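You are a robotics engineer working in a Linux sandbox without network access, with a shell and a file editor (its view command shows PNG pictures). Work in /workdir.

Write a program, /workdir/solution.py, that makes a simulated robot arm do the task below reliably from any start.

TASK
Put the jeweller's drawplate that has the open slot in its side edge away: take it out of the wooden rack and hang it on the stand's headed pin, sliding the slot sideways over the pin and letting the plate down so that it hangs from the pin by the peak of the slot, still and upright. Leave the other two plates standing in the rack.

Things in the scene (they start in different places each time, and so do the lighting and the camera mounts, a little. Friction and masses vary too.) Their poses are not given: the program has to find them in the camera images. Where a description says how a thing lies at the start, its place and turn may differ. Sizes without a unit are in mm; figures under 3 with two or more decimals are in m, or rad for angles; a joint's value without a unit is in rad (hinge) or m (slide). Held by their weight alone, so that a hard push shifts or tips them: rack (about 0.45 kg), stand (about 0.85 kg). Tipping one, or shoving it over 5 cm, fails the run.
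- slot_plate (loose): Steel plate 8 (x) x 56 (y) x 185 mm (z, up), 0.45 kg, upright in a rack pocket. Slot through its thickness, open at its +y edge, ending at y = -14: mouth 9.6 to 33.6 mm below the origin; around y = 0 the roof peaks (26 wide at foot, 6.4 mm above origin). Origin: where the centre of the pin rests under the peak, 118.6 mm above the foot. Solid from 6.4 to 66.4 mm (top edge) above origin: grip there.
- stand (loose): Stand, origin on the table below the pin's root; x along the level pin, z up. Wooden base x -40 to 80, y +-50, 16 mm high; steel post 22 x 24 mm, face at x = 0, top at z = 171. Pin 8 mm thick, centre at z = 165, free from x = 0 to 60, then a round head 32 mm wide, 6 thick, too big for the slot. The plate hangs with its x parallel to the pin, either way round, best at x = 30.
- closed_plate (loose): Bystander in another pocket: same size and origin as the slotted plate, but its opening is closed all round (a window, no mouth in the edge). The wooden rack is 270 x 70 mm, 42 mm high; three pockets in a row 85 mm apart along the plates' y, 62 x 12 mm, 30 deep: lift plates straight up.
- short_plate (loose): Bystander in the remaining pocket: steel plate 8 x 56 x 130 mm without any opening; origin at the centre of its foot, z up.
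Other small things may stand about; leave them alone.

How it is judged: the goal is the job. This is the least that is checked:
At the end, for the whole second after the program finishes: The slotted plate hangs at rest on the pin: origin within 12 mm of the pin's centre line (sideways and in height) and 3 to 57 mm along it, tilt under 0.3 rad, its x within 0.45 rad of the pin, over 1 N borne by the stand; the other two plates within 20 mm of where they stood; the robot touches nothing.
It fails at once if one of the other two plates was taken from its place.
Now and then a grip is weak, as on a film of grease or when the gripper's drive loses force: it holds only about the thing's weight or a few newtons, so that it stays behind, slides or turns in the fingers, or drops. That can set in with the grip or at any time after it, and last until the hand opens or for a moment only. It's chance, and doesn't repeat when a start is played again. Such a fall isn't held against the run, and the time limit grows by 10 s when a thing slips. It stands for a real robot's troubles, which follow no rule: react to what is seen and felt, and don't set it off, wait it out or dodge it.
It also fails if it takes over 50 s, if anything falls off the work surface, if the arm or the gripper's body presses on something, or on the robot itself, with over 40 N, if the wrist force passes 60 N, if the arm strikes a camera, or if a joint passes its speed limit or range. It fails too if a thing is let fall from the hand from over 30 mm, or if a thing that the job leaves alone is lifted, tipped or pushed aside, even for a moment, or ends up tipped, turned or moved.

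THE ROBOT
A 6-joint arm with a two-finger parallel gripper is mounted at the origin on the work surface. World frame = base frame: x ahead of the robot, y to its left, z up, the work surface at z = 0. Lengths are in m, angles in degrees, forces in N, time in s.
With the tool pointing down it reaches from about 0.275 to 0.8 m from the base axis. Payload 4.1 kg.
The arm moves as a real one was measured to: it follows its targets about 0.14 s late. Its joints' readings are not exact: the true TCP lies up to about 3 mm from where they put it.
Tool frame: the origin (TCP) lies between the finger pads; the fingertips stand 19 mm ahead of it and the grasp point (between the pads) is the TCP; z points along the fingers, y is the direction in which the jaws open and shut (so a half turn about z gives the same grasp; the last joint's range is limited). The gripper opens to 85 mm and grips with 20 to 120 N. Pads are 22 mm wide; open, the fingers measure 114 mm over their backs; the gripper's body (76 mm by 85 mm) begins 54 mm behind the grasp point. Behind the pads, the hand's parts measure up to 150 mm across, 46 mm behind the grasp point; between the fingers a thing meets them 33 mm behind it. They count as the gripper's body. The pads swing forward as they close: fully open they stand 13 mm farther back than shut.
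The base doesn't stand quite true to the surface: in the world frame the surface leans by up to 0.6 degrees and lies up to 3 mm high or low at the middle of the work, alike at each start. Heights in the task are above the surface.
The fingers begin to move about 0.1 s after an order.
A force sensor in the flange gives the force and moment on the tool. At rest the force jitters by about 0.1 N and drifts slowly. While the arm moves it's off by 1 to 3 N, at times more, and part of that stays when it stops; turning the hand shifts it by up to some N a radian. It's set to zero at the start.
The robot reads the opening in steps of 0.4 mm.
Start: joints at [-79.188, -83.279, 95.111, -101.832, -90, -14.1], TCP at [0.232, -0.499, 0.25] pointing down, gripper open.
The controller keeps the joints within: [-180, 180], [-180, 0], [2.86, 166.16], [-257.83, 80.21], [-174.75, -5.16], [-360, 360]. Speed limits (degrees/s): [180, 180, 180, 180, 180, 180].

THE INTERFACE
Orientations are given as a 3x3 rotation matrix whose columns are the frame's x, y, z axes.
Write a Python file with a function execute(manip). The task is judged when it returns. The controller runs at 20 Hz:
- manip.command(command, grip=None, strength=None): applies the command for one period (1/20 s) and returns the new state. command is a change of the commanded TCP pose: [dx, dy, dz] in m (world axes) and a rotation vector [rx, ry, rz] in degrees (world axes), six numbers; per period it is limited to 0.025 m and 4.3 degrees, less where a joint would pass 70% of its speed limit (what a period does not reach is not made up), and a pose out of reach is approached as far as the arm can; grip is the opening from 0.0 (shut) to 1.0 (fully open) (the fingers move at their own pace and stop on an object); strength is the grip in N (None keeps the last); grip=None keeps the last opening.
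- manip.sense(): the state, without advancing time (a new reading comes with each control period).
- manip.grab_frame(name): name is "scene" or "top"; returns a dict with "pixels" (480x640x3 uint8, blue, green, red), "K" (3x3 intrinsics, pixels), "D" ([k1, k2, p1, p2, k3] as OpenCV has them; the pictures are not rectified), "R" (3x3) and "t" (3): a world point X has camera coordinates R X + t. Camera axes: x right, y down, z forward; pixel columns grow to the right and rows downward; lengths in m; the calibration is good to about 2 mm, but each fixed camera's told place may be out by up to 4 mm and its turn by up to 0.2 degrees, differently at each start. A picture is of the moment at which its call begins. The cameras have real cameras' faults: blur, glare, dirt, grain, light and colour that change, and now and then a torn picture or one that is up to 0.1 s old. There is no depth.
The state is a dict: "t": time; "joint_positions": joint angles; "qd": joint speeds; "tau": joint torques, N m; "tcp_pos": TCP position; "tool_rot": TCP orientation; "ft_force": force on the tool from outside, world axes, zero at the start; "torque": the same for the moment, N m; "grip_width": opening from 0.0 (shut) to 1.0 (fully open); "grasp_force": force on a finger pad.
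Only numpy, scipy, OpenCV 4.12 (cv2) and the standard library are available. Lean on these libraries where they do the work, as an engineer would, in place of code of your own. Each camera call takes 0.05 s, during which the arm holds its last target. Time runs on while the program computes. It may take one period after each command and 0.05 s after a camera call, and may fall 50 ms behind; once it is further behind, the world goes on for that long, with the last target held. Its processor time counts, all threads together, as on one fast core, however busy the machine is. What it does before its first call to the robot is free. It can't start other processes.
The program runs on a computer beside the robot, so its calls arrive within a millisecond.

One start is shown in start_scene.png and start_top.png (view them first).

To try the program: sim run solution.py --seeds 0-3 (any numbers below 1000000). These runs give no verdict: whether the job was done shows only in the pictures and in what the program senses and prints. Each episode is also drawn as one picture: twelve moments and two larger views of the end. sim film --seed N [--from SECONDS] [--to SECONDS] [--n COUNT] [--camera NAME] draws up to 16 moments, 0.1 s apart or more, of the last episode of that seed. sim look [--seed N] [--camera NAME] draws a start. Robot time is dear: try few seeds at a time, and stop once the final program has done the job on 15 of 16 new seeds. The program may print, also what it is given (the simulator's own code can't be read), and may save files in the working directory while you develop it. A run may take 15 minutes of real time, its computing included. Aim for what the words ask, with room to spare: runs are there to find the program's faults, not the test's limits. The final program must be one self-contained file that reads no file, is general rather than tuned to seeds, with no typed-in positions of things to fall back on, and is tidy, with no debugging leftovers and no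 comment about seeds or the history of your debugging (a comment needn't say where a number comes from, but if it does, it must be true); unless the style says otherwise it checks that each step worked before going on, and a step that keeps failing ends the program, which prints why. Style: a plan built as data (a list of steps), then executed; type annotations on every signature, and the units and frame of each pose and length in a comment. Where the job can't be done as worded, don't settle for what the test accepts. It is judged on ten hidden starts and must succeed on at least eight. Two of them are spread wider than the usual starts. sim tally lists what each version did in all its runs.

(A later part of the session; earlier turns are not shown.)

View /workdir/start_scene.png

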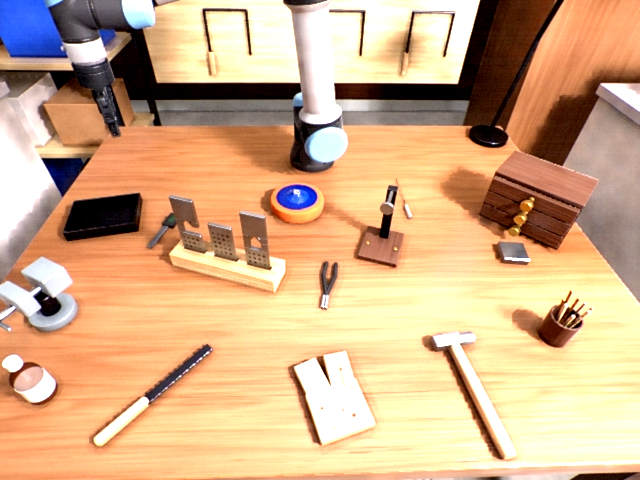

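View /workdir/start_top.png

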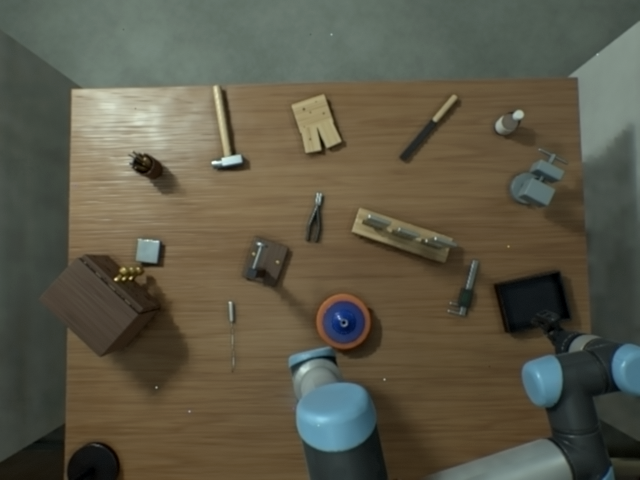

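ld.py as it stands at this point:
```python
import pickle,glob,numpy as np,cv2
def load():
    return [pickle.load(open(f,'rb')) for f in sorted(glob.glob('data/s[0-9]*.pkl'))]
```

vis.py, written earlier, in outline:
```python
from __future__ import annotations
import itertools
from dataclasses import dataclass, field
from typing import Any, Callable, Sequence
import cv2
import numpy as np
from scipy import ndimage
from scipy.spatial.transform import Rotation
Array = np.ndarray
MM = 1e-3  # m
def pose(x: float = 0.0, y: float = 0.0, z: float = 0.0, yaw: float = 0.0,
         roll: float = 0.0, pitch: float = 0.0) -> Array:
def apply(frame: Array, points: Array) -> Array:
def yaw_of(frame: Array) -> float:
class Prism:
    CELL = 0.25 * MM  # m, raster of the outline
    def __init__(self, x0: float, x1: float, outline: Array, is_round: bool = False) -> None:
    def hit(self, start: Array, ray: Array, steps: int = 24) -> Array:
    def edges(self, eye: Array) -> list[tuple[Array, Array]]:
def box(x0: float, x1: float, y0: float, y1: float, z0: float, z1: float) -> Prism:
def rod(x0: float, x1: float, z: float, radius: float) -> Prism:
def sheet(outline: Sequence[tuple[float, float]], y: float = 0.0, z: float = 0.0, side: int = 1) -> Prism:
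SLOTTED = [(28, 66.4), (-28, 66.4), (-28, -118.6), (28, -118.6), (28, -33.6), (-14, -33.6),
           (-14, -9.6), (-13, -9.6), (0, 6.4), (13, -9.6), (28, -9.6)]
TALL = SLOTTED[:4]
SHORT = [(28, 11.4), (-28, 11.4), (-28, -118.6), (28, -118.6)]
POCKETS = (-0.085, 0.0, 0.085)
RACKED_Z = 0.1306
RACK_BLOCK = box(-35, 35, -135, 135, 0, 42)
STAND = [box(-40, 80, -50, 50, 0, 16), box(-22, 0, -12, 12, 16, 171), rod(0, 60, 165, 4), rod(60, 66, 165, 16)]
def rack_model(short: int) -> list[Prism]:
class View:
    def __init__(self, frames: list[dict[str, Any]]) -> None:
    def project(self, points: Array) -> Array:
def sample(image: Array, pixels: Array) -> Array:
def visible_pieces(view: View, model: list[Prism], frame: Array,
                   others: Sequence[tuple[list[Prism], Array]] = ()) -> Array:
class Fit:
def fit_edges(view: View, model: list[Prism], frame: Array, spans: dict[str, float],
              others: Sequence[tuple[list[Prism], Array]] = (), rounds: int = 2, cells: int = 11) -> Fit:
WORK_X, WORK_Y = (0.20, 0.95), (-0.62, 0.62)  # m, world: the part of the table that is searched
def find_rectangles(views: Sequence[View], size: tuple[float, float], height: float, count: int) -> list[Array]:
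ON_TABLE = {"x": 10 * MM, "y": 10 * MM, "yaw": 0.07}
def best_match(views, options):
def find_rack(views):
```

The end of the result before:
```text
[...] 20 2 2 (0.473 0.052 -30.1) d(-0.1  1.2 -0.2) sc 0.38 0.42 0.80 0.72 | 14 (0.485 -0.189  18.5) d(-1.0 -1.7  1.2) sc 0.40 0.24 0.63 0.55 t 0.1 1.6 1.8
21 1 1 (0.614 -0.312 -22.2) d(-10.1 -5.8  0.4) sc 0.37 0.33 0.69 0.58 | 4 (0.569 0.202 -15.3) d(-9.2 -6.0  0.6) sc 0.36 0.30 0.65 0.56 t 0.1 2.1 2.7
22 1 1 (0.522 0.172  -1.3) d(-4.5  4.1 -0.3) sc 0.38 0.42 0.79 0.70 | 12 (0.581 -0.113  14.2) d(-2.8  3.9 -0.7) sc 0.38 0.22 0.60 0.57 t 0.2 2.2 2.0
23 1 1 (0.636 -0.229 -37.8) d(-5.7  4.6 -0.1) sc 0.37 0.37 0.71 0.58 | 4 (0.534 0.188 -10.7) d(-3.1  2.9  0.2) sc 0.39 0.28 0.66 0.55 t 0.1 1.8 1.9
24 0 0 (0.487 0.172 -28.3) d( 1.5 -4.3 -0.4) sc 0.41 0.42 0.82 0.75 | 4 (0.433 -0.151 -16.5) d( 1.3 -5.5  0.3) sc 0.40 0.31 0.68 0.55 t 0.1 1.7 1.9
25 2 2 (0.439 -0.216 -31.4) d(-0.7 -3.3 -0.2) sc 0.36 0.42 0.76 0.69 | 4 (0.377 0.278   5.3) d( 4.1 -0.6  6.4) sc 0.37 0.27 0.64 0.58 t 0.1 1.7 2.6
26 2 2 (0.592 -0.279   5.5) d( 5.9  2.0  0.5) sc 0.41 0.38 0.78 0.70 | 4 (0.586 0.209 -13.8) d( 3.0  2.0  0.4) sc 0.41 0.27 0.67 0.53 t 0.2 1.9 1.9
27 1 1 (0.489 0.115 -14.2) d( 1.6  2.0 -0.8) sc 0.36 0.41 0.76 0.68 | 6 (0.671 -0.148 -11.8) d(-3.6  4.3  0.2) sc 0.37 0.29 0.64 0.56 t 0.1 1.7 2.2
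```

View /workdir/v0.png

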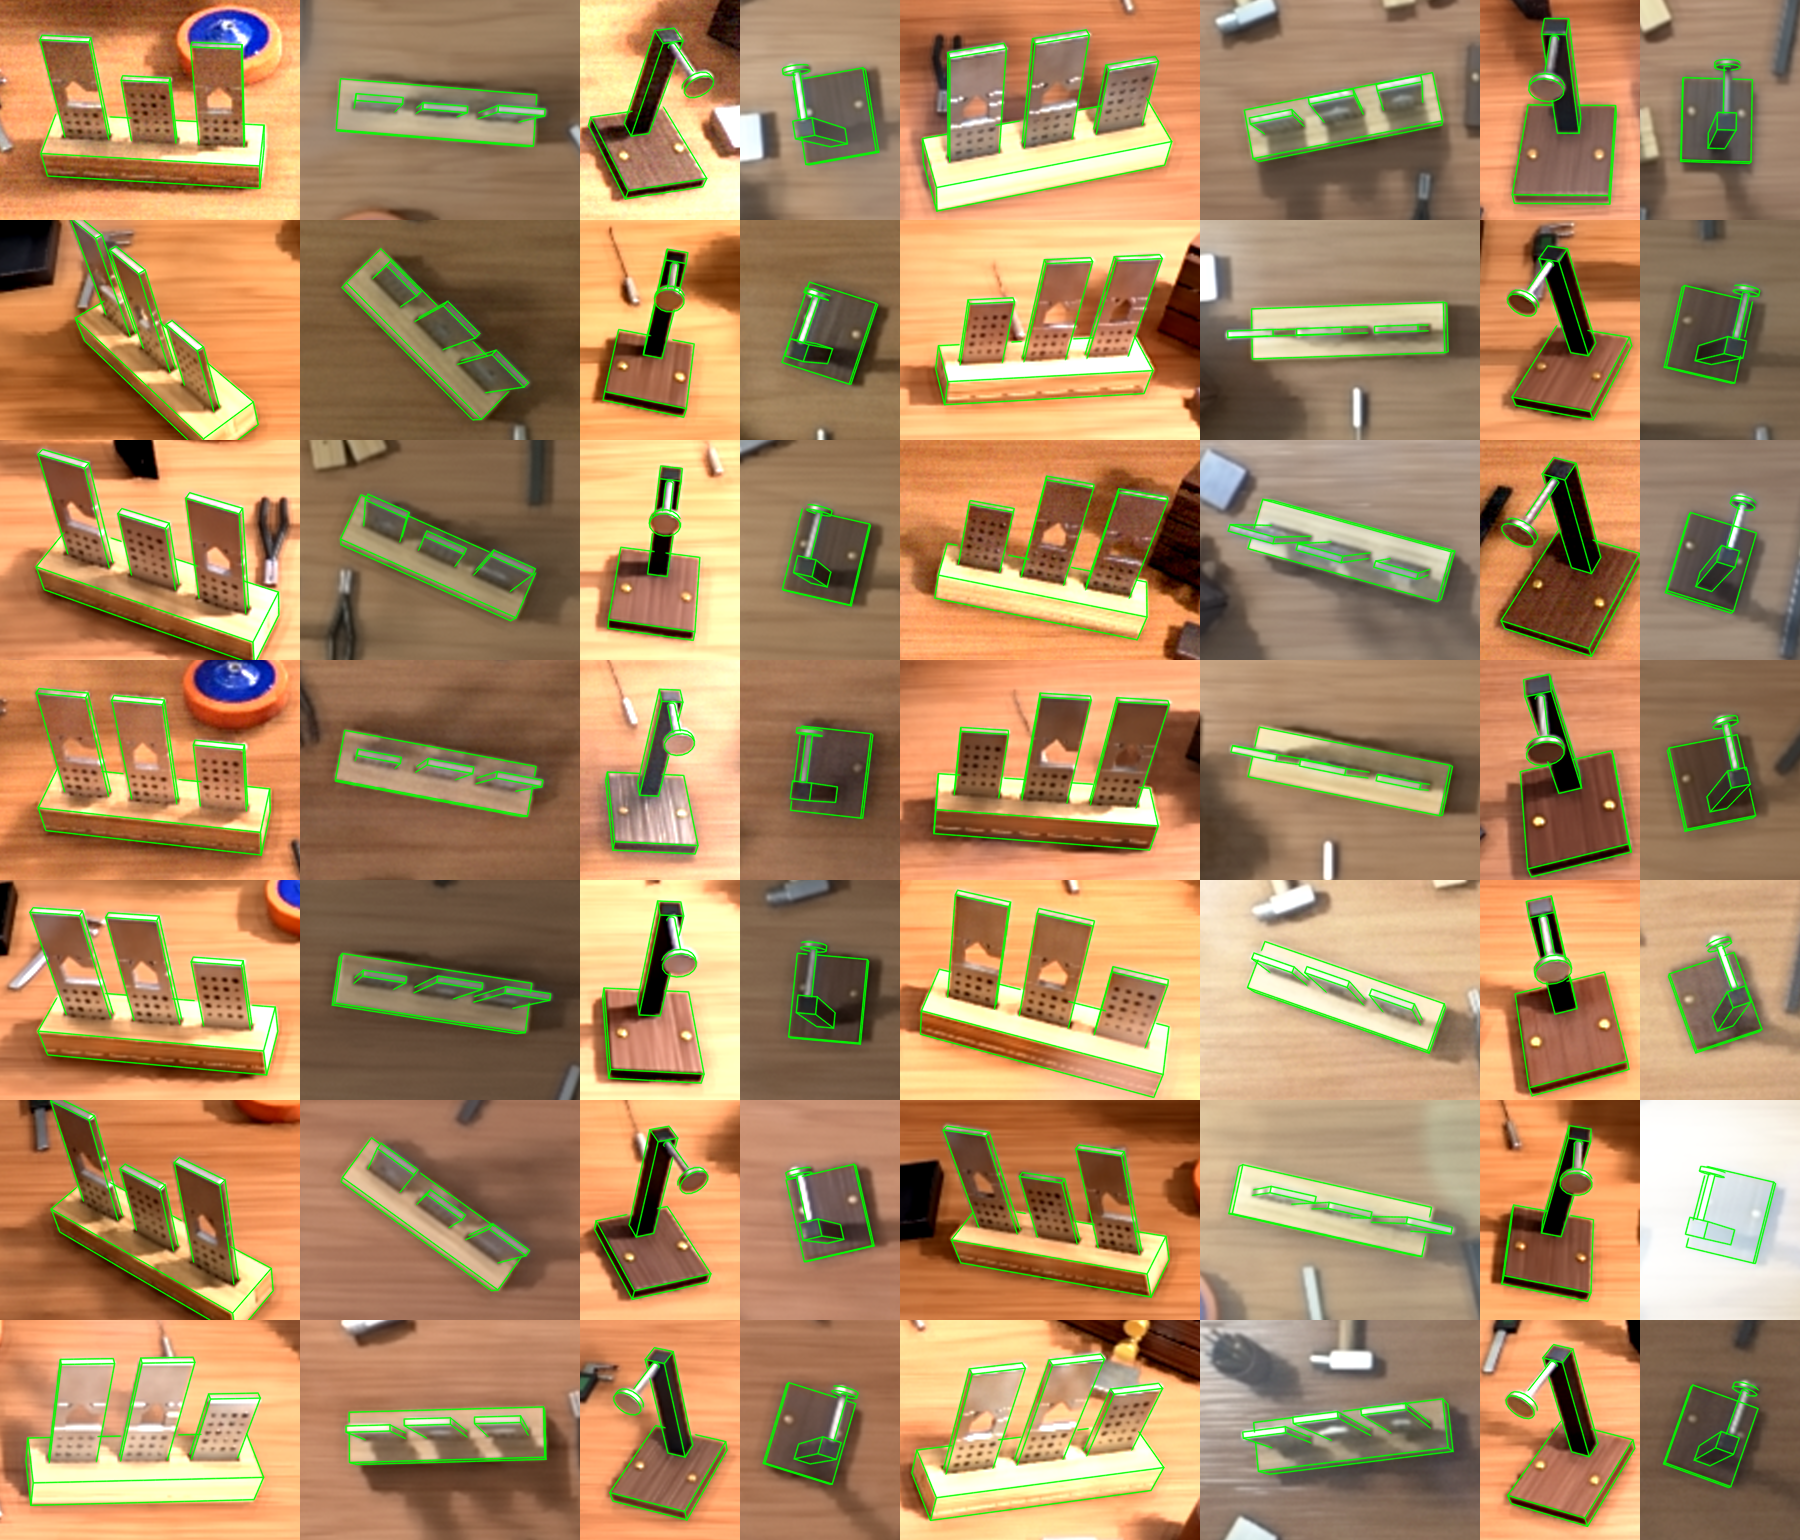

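```bash
cd /workdir; cat > t2.py <<'E'
from ld import *; from vis import *; import pickle
C=load(); res=pickle.load(open('res.pkl','rb')); T=[]
for i,(c,(sh,rf,sf)) in enumerate(zip(C,res)):
    v=View(c['scene']); r=[]
    for p in range(3):
        if p==sh: continue
        fr=rf[0].frame@pose(y=POCKETS[p],z=RACKED_Z)
        ys,zs=np.arange(-45,45,.5)*MM,np.arange(75,-75,-.6)*MM
        P=np.stack(np.broadcast_arrays(0.004,ys[None],zs[:,None]),-1)
        im=cv2.remap(v.bgr,v.project(apply(fr,P)).astype(np.float32),None,cv2.INTER_CUBIC).clip(0,255).astype(np.uint8)
        for y,z in SLOTTED+[(-28,-9.6),(-28,-33.6)]: cv2.circle(im,(int((y+45)*2),int((75-z)/.6)),1,(0,255,0),-1)
        r.append(im)
    e=apply(np.linalg.inv(rf[0].frame),v.eye)
    im=np.hstack(r+[np.zeros((250,8,3),np.uint8)]); cv2.putText(im,'%d  %.0f'%(i,np.degrees(np.arctan2(e[1],e[0]))),(2,14),0,.5,(255,0,0),2);T.append(im)
while len(T)%5:T.append(T[0]*0)
cv2.imwrite('v.png',np.vstack([np.hstack(T[i:i+5]) for i in range(0,len(T),5)]))
E
python3 t2.py
```

View /workdir/v.png

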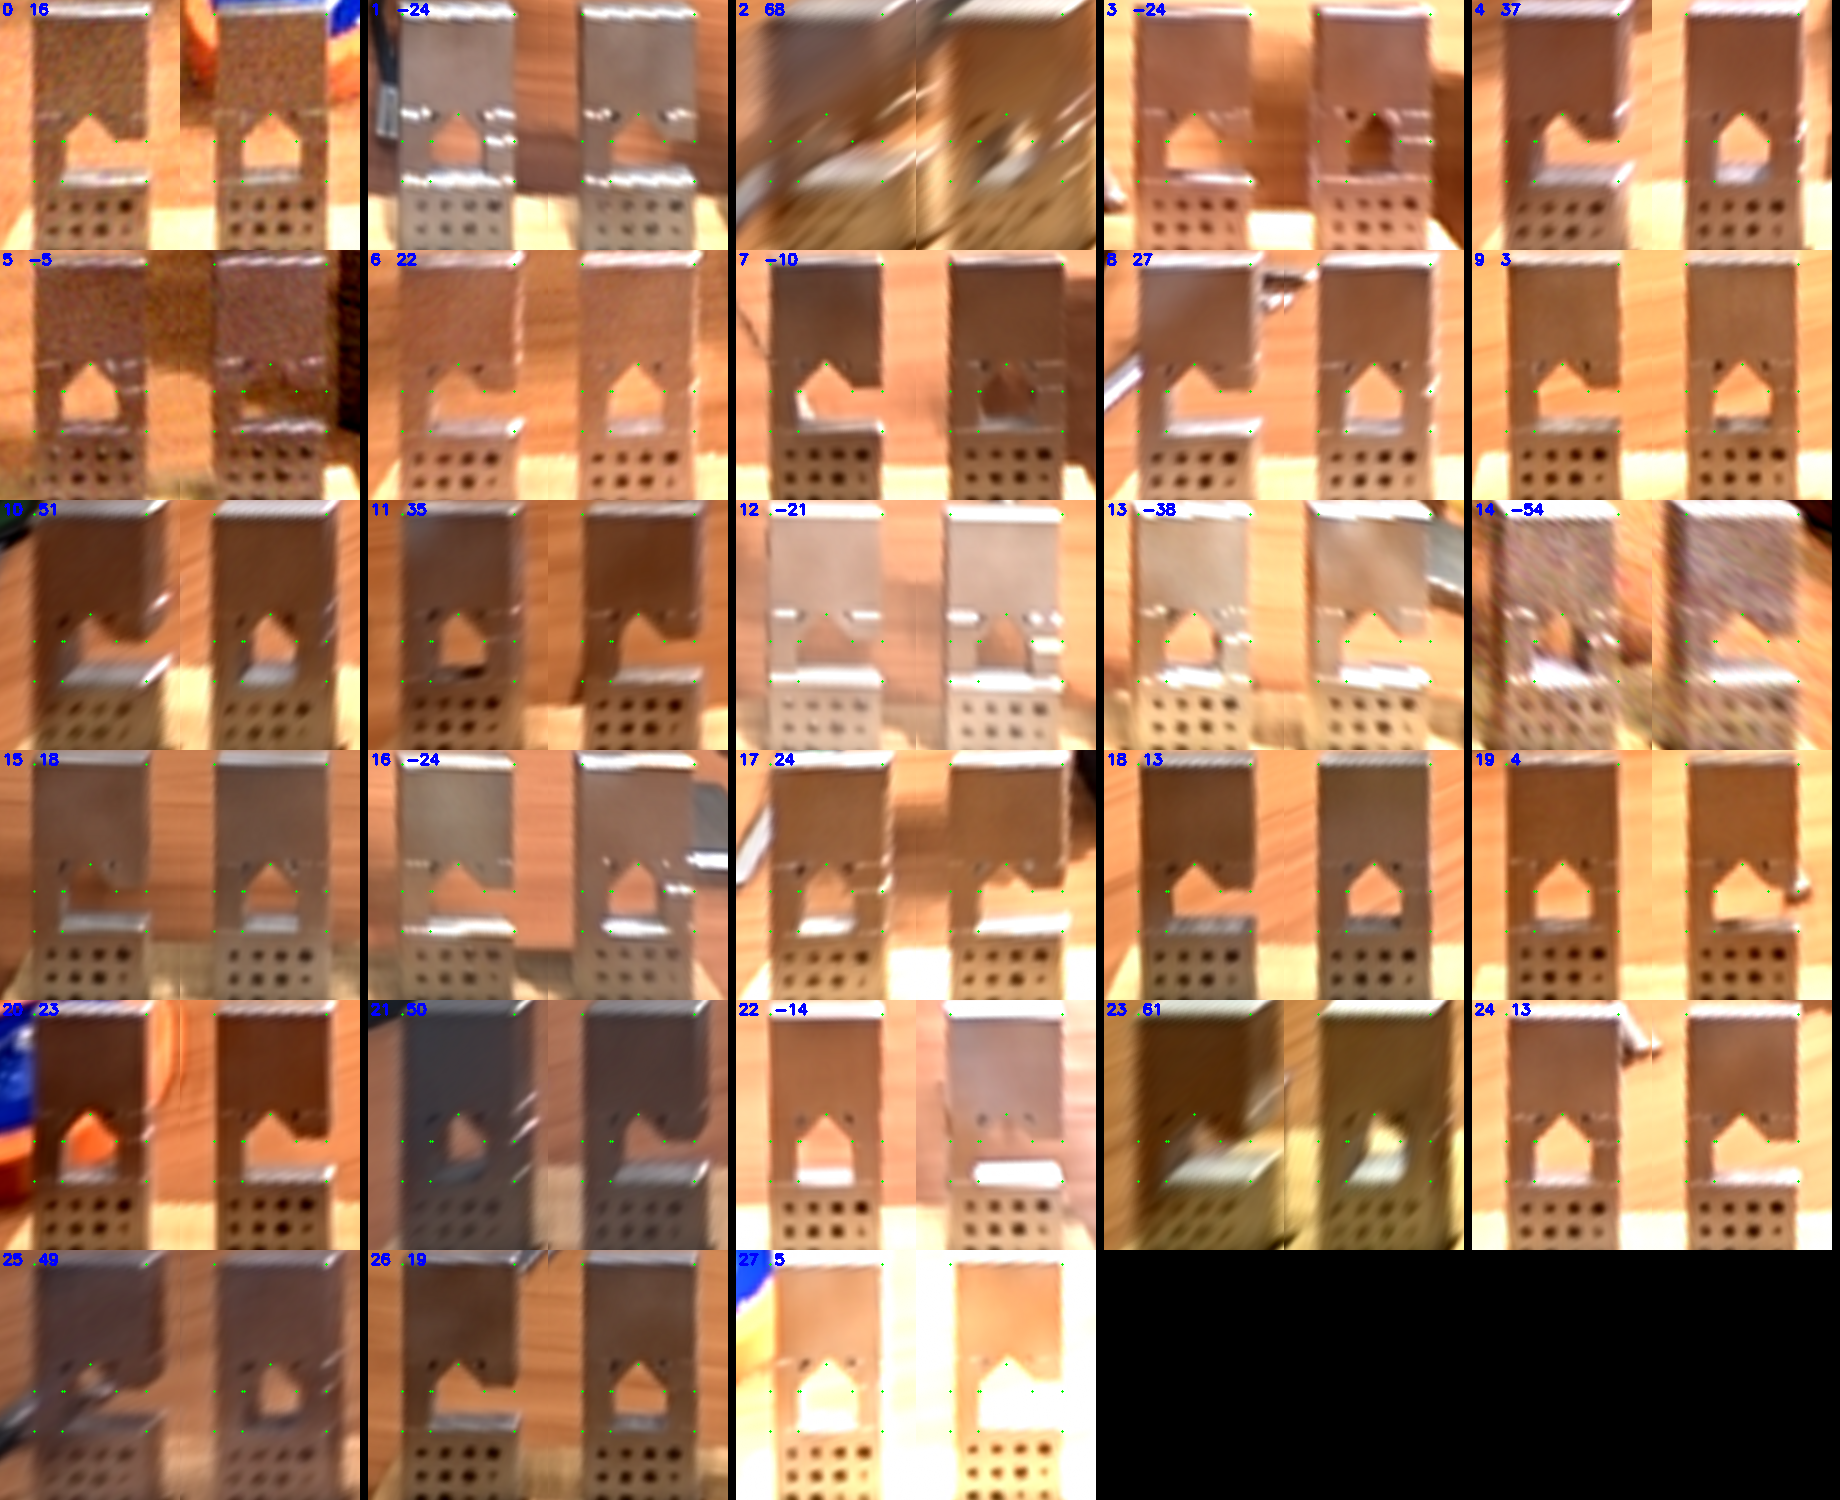

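```bash
cd /workdir; cat > cls.py <<'E'
from vis import *
def draw_faces(view, prisms, frame, corner, size):
    """Share of each pixel covered by broad, upward and narrow upright faces."""
    zoom = 6
    eye = apply(np.linalg.inv(frame), view.eye)
    canvas = np.zeros((size[1] * zoom, size[0] * zoom), np.uint8)
    def fill(points, label):
        pixels = (view.project(apply(frame, points)) - corner + 0.5) * zoom - 0.5
        cv2.fillPoly(canvas, [np.round(pixels * 16).astype(np.int32)], label, shift=4)
    for group in sorted(prisms, key=lambda g: -abs(g[0].outline[:, 0].mean() - eye[1])):
        faces = []
        for prism in group:
            far, near = (np.c_[np.full(len(prism.outline), x), prism.outline] for x in (prism.low[0], prism.high[0]))
            if eye[0] < 0: far, near = near, far
            faces.append((3, near))
            spin = np.sign(cv2.contourArea(prism.outline.astype(np.float32), True))
            for i in range(len(near)):
                step = near[i] - near[i - 1]
                normal = spin * np.array([0, step[2], -step[1]])
                if normal @ (eye - near[i]) > 0:
                    faces.append((1 if normal[2] > 1e-9 else 2, np.array([near[i - 1], near[i], far[i], far[i - 1]])))
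        for label, points in sorted(faces, key=lambda f: f[0]):
            fill(points, label)
    shares = cv2.resize(np.eye(4, dtype=np.float32)[canvas], tuple(size), interpolation=cv2.INTER_AREA)
    return cv2.GaussianBlur(shares, (0, 0), BL)
BL=0.6; CH=1.5; SC=4.0; Y0=-4;Y1=36; ZT=2;ZB=-40; RID=0.02
def mouth_evidence(view, frame, y, side, rest=[]):
    """How much better an open mouth than a closed edge explains the picture"""
    zone = np.array(list(itertools.product((-4, 4), (side * Y0, side * Y1), (ZB, ZT)))) * MM + (0, y, RACKED_Z)
    hull = cv2.convexHull(view.project(apply(frame, zone)).astype(np.float32))[:, 0]
    corner = np.floor(hull.min(0)).astype(int) - 3
    size = np.ceil(hull.max(0)).astype(int) + 4 - corner
    mask = np.zeros(size[::-1], np.uint8)
    cv2.fillConvexPoly(mask, np.round((hull - corner) * 16).astype(np.int32), 1, shift=4)
    v, u = np.nonzero(mask)
    colours = view.lab[v + corner[1], u + corner[0]] * (1, CH, CH)
    u0, v0 = (u - u.mean()) / u.std(), (v - v.mean()) / v.std()
    slotted = sheet(SLOTTED, y, RACKED_Z, side)
    leg = sheet([(28, -9.6), (14, -9.6), (14, -33.6), (28, -33.6)], y, RACKED_Z, side)
    misfit = []
    for plate in ([slotted], [slotted, leg]):
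        shares = draw_faces(view, [plate] + rest, frame, corner, size)[v, u]
        basis = np.c_[shares, shares[:, 0] * u0, shares[:, 0] * v0]
        weight = np.ones(len(u))
        for _ in range(6):
            w = basis * weight[:, None]
            coef = np.linalg.solve(w.T @ basis + np.diag([.1]*4+[RID*len(u)]*2), w.T @ (colours - colours.mean(0)))
            error = ((colours - colours.mean(0) - basis @ coef) ** 2).sum(1)
            weight = 1 / (1 + error / SC ** 2)
        misfit.append(np.log1p(error / SC ** 2).mean())
    return misfit[1] - misfit[0]
E
cat > t3.py <<'E'
from ld import *; import cls; from cls import *; import pickle
C=load(); res=pickle.load(open('res.pkl','rb'))
GT=[0,1,0,0,0,1,0,0,0,0,0,1,0,1,1,0,0,1,0,1,1,1,1,0,1,0,0,1]
V=[(View(c['scene']),View(c['top'])) for c in C]
np.set_printoptions(precision=2,suppress=True,linewidth=200)
def run(verbose,cam=0):
  M=[]
  for i,(v,(sh,rf,sf)) in enumerate(zip(V,res)):
    tall=[p for p in range(3) if p!=sh]; m=rack_model(sh)[1:]
    e=np.array([[mouth_evidence(v[cam],rf[cam].frame,POCKETS[p],s,[[m[q]] for q in range(3) if q!=p]) for s in (1,-1)] for p in tall])
    g=GT[i]; M.append((e[g,0]-e[1-g].max(),e[g,0]-e[g,1]))
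    if verbose: print(i,e[g],e[1-g],np.array(M[-1]))
  return np.sort(np.array(M),0)[:5].T
print(run(1)); print(run(1,1))
for k,vals in dict(BL=(.3,.9),CH=(1,2.5,4),SC=(2,8),Y0=(4,-12),Y1=(33,42),ZT=(-4,5),ZB=(-35,),RID=(.002,.2)).items():
    o=getattr(cls,k)
    for x in vals: setattr(cls,k,x); print(k,x,run(0)[0])
    setattr(cls,k,o)
E
OMP_NUM_THREADS=1 python3 t3.py
```

```text
0 [ 0.46 -0.43] [-0.44 -0.34] [0.8  0.89]
1 [ 0.29 -0.36] [-0.3  -0.23] [0.52 0.66]
2 [ 0.5  -0.24] [-0.31 -0.43] [0.81 0.74]
3 [ 0.3  -0.58] [-0.41 -0.3 ] [0.6  0.89]
4 [ 0.62 -0.54] [-0.58 -0.61] [1.2  1.15]
5 [ 0.28 -0.24] [-0.36 -0.47] [0.64 0.52]
6 [ 0.52 -0.42] [-0.37 -0.35] [0.87 0.94]
7 [ 0.64 -0.54] [-0.2 -0.4] [0.83 1.17]
8 [ 0.61 -0.56] [-0.42 -0.56] [1.03 1.16]
9 [ 0.47 -0.48] [-0.45 -0.39] [0.86 0.95]
10 [ 0.69 -0.66] [-0.57 -0.4 ] [1.09 1.34]
11 [ 0.63 -0.7 ] [-0.62 -0.59] [1.22 1.33]
12 [ 0.36 -0.18] [-0.18 -0.15] [0.51 0.54]
13 [ 0.35 -0.49] [-0.35 -0.4 ] [0.7  0.84]
14 [ 0.41 -0.41] [-0.34 -0.49] [0.75 0.82]
15 [ 0.34 -0.4 ] [-0.48 -0.5 ] [0.82 0.74]
16 [ 0.48 -0.24] [-0.55 -0.65] [1.03 0.71]
17 [ 0.63 -0.54] [-0.5  -0.64] [1.14 1.17]
18 [ 0.61 -0.41] [-0.58 -0.46] [1.07 1.02]
19 [ 0.26 -0.48] [-0.54 -0.43] [0.69 0.74]
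20 [ 0.64 -0.56] [-0.73 -0.59] [1.24 1.21]
21 [ 0.53 -0.59] [-0.44 -0.53] [0.97 1.12]
22 [ 0.31 -0.18] [-0.6  -0.63] [0.91 0.49]
23 [ 0.74 -0.7 ] [-0.69 -0.81] [1.43 1.44]
24 [ 0.57 -0.56] [-0.64 -0.51] [1.08 1.13]
25 [ 0.44 -0.08] [-0.54 -0.54] [0.99 0.52]
26 [ 0.54 -0.62] [-0.61 -0.57] [1.12 1.17]
27 [ 0.96 -0.54] [-0.52 -0.33] [1.29 1.5 ]
[[0.51 0.52 0.6  0.64 0.69]
 [0.49 0.52 0.52 0.54 0.66]]
0 [-0.15 -0.05] [-0.03 -0.05] [-0.12 -0.1 ]
1 [ 0.11 -0.12] [-0.07 -0.07] [0.19 0.23]
2 [-0.   -0.08] [-0.12 -0.11] [0.11 0.08]
3 [ 0.07 -0.27] [ 0.43 -0.31] [-0.36  0.34]
4 [ 0.14 -0.15] [-0.02 -0.04] [0.16 0.28]
5 [ 0.11 -0.25] [-0.05 -0.22] [0.17 0.36]
6 [-0.21 -0.03] [-0.13 -0.05] [-0.16 -0.18]
7 [ 0.07 -0.26] [ 0.5  -0.25] [-0.43  0.33]
8 [ 0.1  -0.06] [-0.09 -0.05] [0.16 0.16]
9 [-0.17 -0.11] [-0.24 -0.06] [-0.11 -0.06]
10 [-0.02 -0.04] [-0.02 -0.03] [0.   0.02]
11 [0.03 0.03] [-0.25  0.07] [-0.04  0.01]
12 [-0.06 -0.15] [-0.12 -0.2 ] [0.06 0.09]
13 [ 0.45 -0.72] [-0.22 -0.31] [0.66 1.17]
14 [ 0.46 -0.59] [-0.36 -0.32] [0.78 1.05]
15 [ 0.26 -0.04] [-0.19 -0.17] [0.42 0.3 ]
16 [ 0.2  -0.33] [-0.19 -0.35] [0.39 0.52]
17 [0.01 0.02] [-0.07 -0.03] [ 0.03 -0.01]
18 [-0.02 -0.23] [-0.15 -0.09] [0.07 0.21]
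19 [ 0.01 -0.07] [-0.  0.] [0.01 0.08]
20 [-0.   -0.01] [-0.01  0.  ] [-0.  0.]
21 [ 0.2  -0.18] [-0.12 -0.06] [0.26 0.38]
22 [ 0.03 -0.28] [0.   0.04] [-0.02  0.3 ]
23 [ 0.08 -0.11] [-0.1  -0.11] [0.18 0.19]
24 [-0.01 -0.3 ] [-0.01 -0.19] [0.   0.29]
25 [0.02 0.01] [-0.02  0.02] [-0.    0.01]
26 [0.03 0.02] [-0.02  0.03] [-0.    0.01]
27 [ 0.   -0.21] [-0.05 -0.07] [0.05 0.21]
[[-0.43 -0.36 -0.16 -0.12 -0.11]
 [-0.18 -0.1  -0.06 -0.01  0.  ]]
BL 0.3 [0.44 0.47 0.57 0.59 0.66]
BL 0.9 [0.51 0.58 0.64 0.67 0.68]
CH 1 [0.37 0.43 0.51 0.6  0.65]
CH 2.5 [0.6  0.62 0.63 0.73 0.74]
CH 4 [0.57 0.64 0.7  0.71 0.82]
SC 2 [0.67 0.73 0.76 0.77 0.82]
SC 8 [0.3  0.33 0.39 0.49 0.5 ]
Y0 4 [0.47 0.65 0.71 0.78 0.85]
Y0 -12 [0.41 0.47 0.5  0.54 0.56]
Y1 33 [0.52 0.52 0.6  0.68 0.73]
Y1 42 [0.46 0.51 0.54 0.56 0.59]
ZT -4 [0.56 0.63 0.68 0.73 0.77]
ZT 5 [0.46 0.46 0.56 0.6  0.66]
ZB -35 [0.54 0.54 0.61 0.71 0.75]
RID 0.002 [0.45 0.52 0.6  0.64 0.69]
RID 0.2 [0.42 0.5  0.57 0.65 0.7 ]
```

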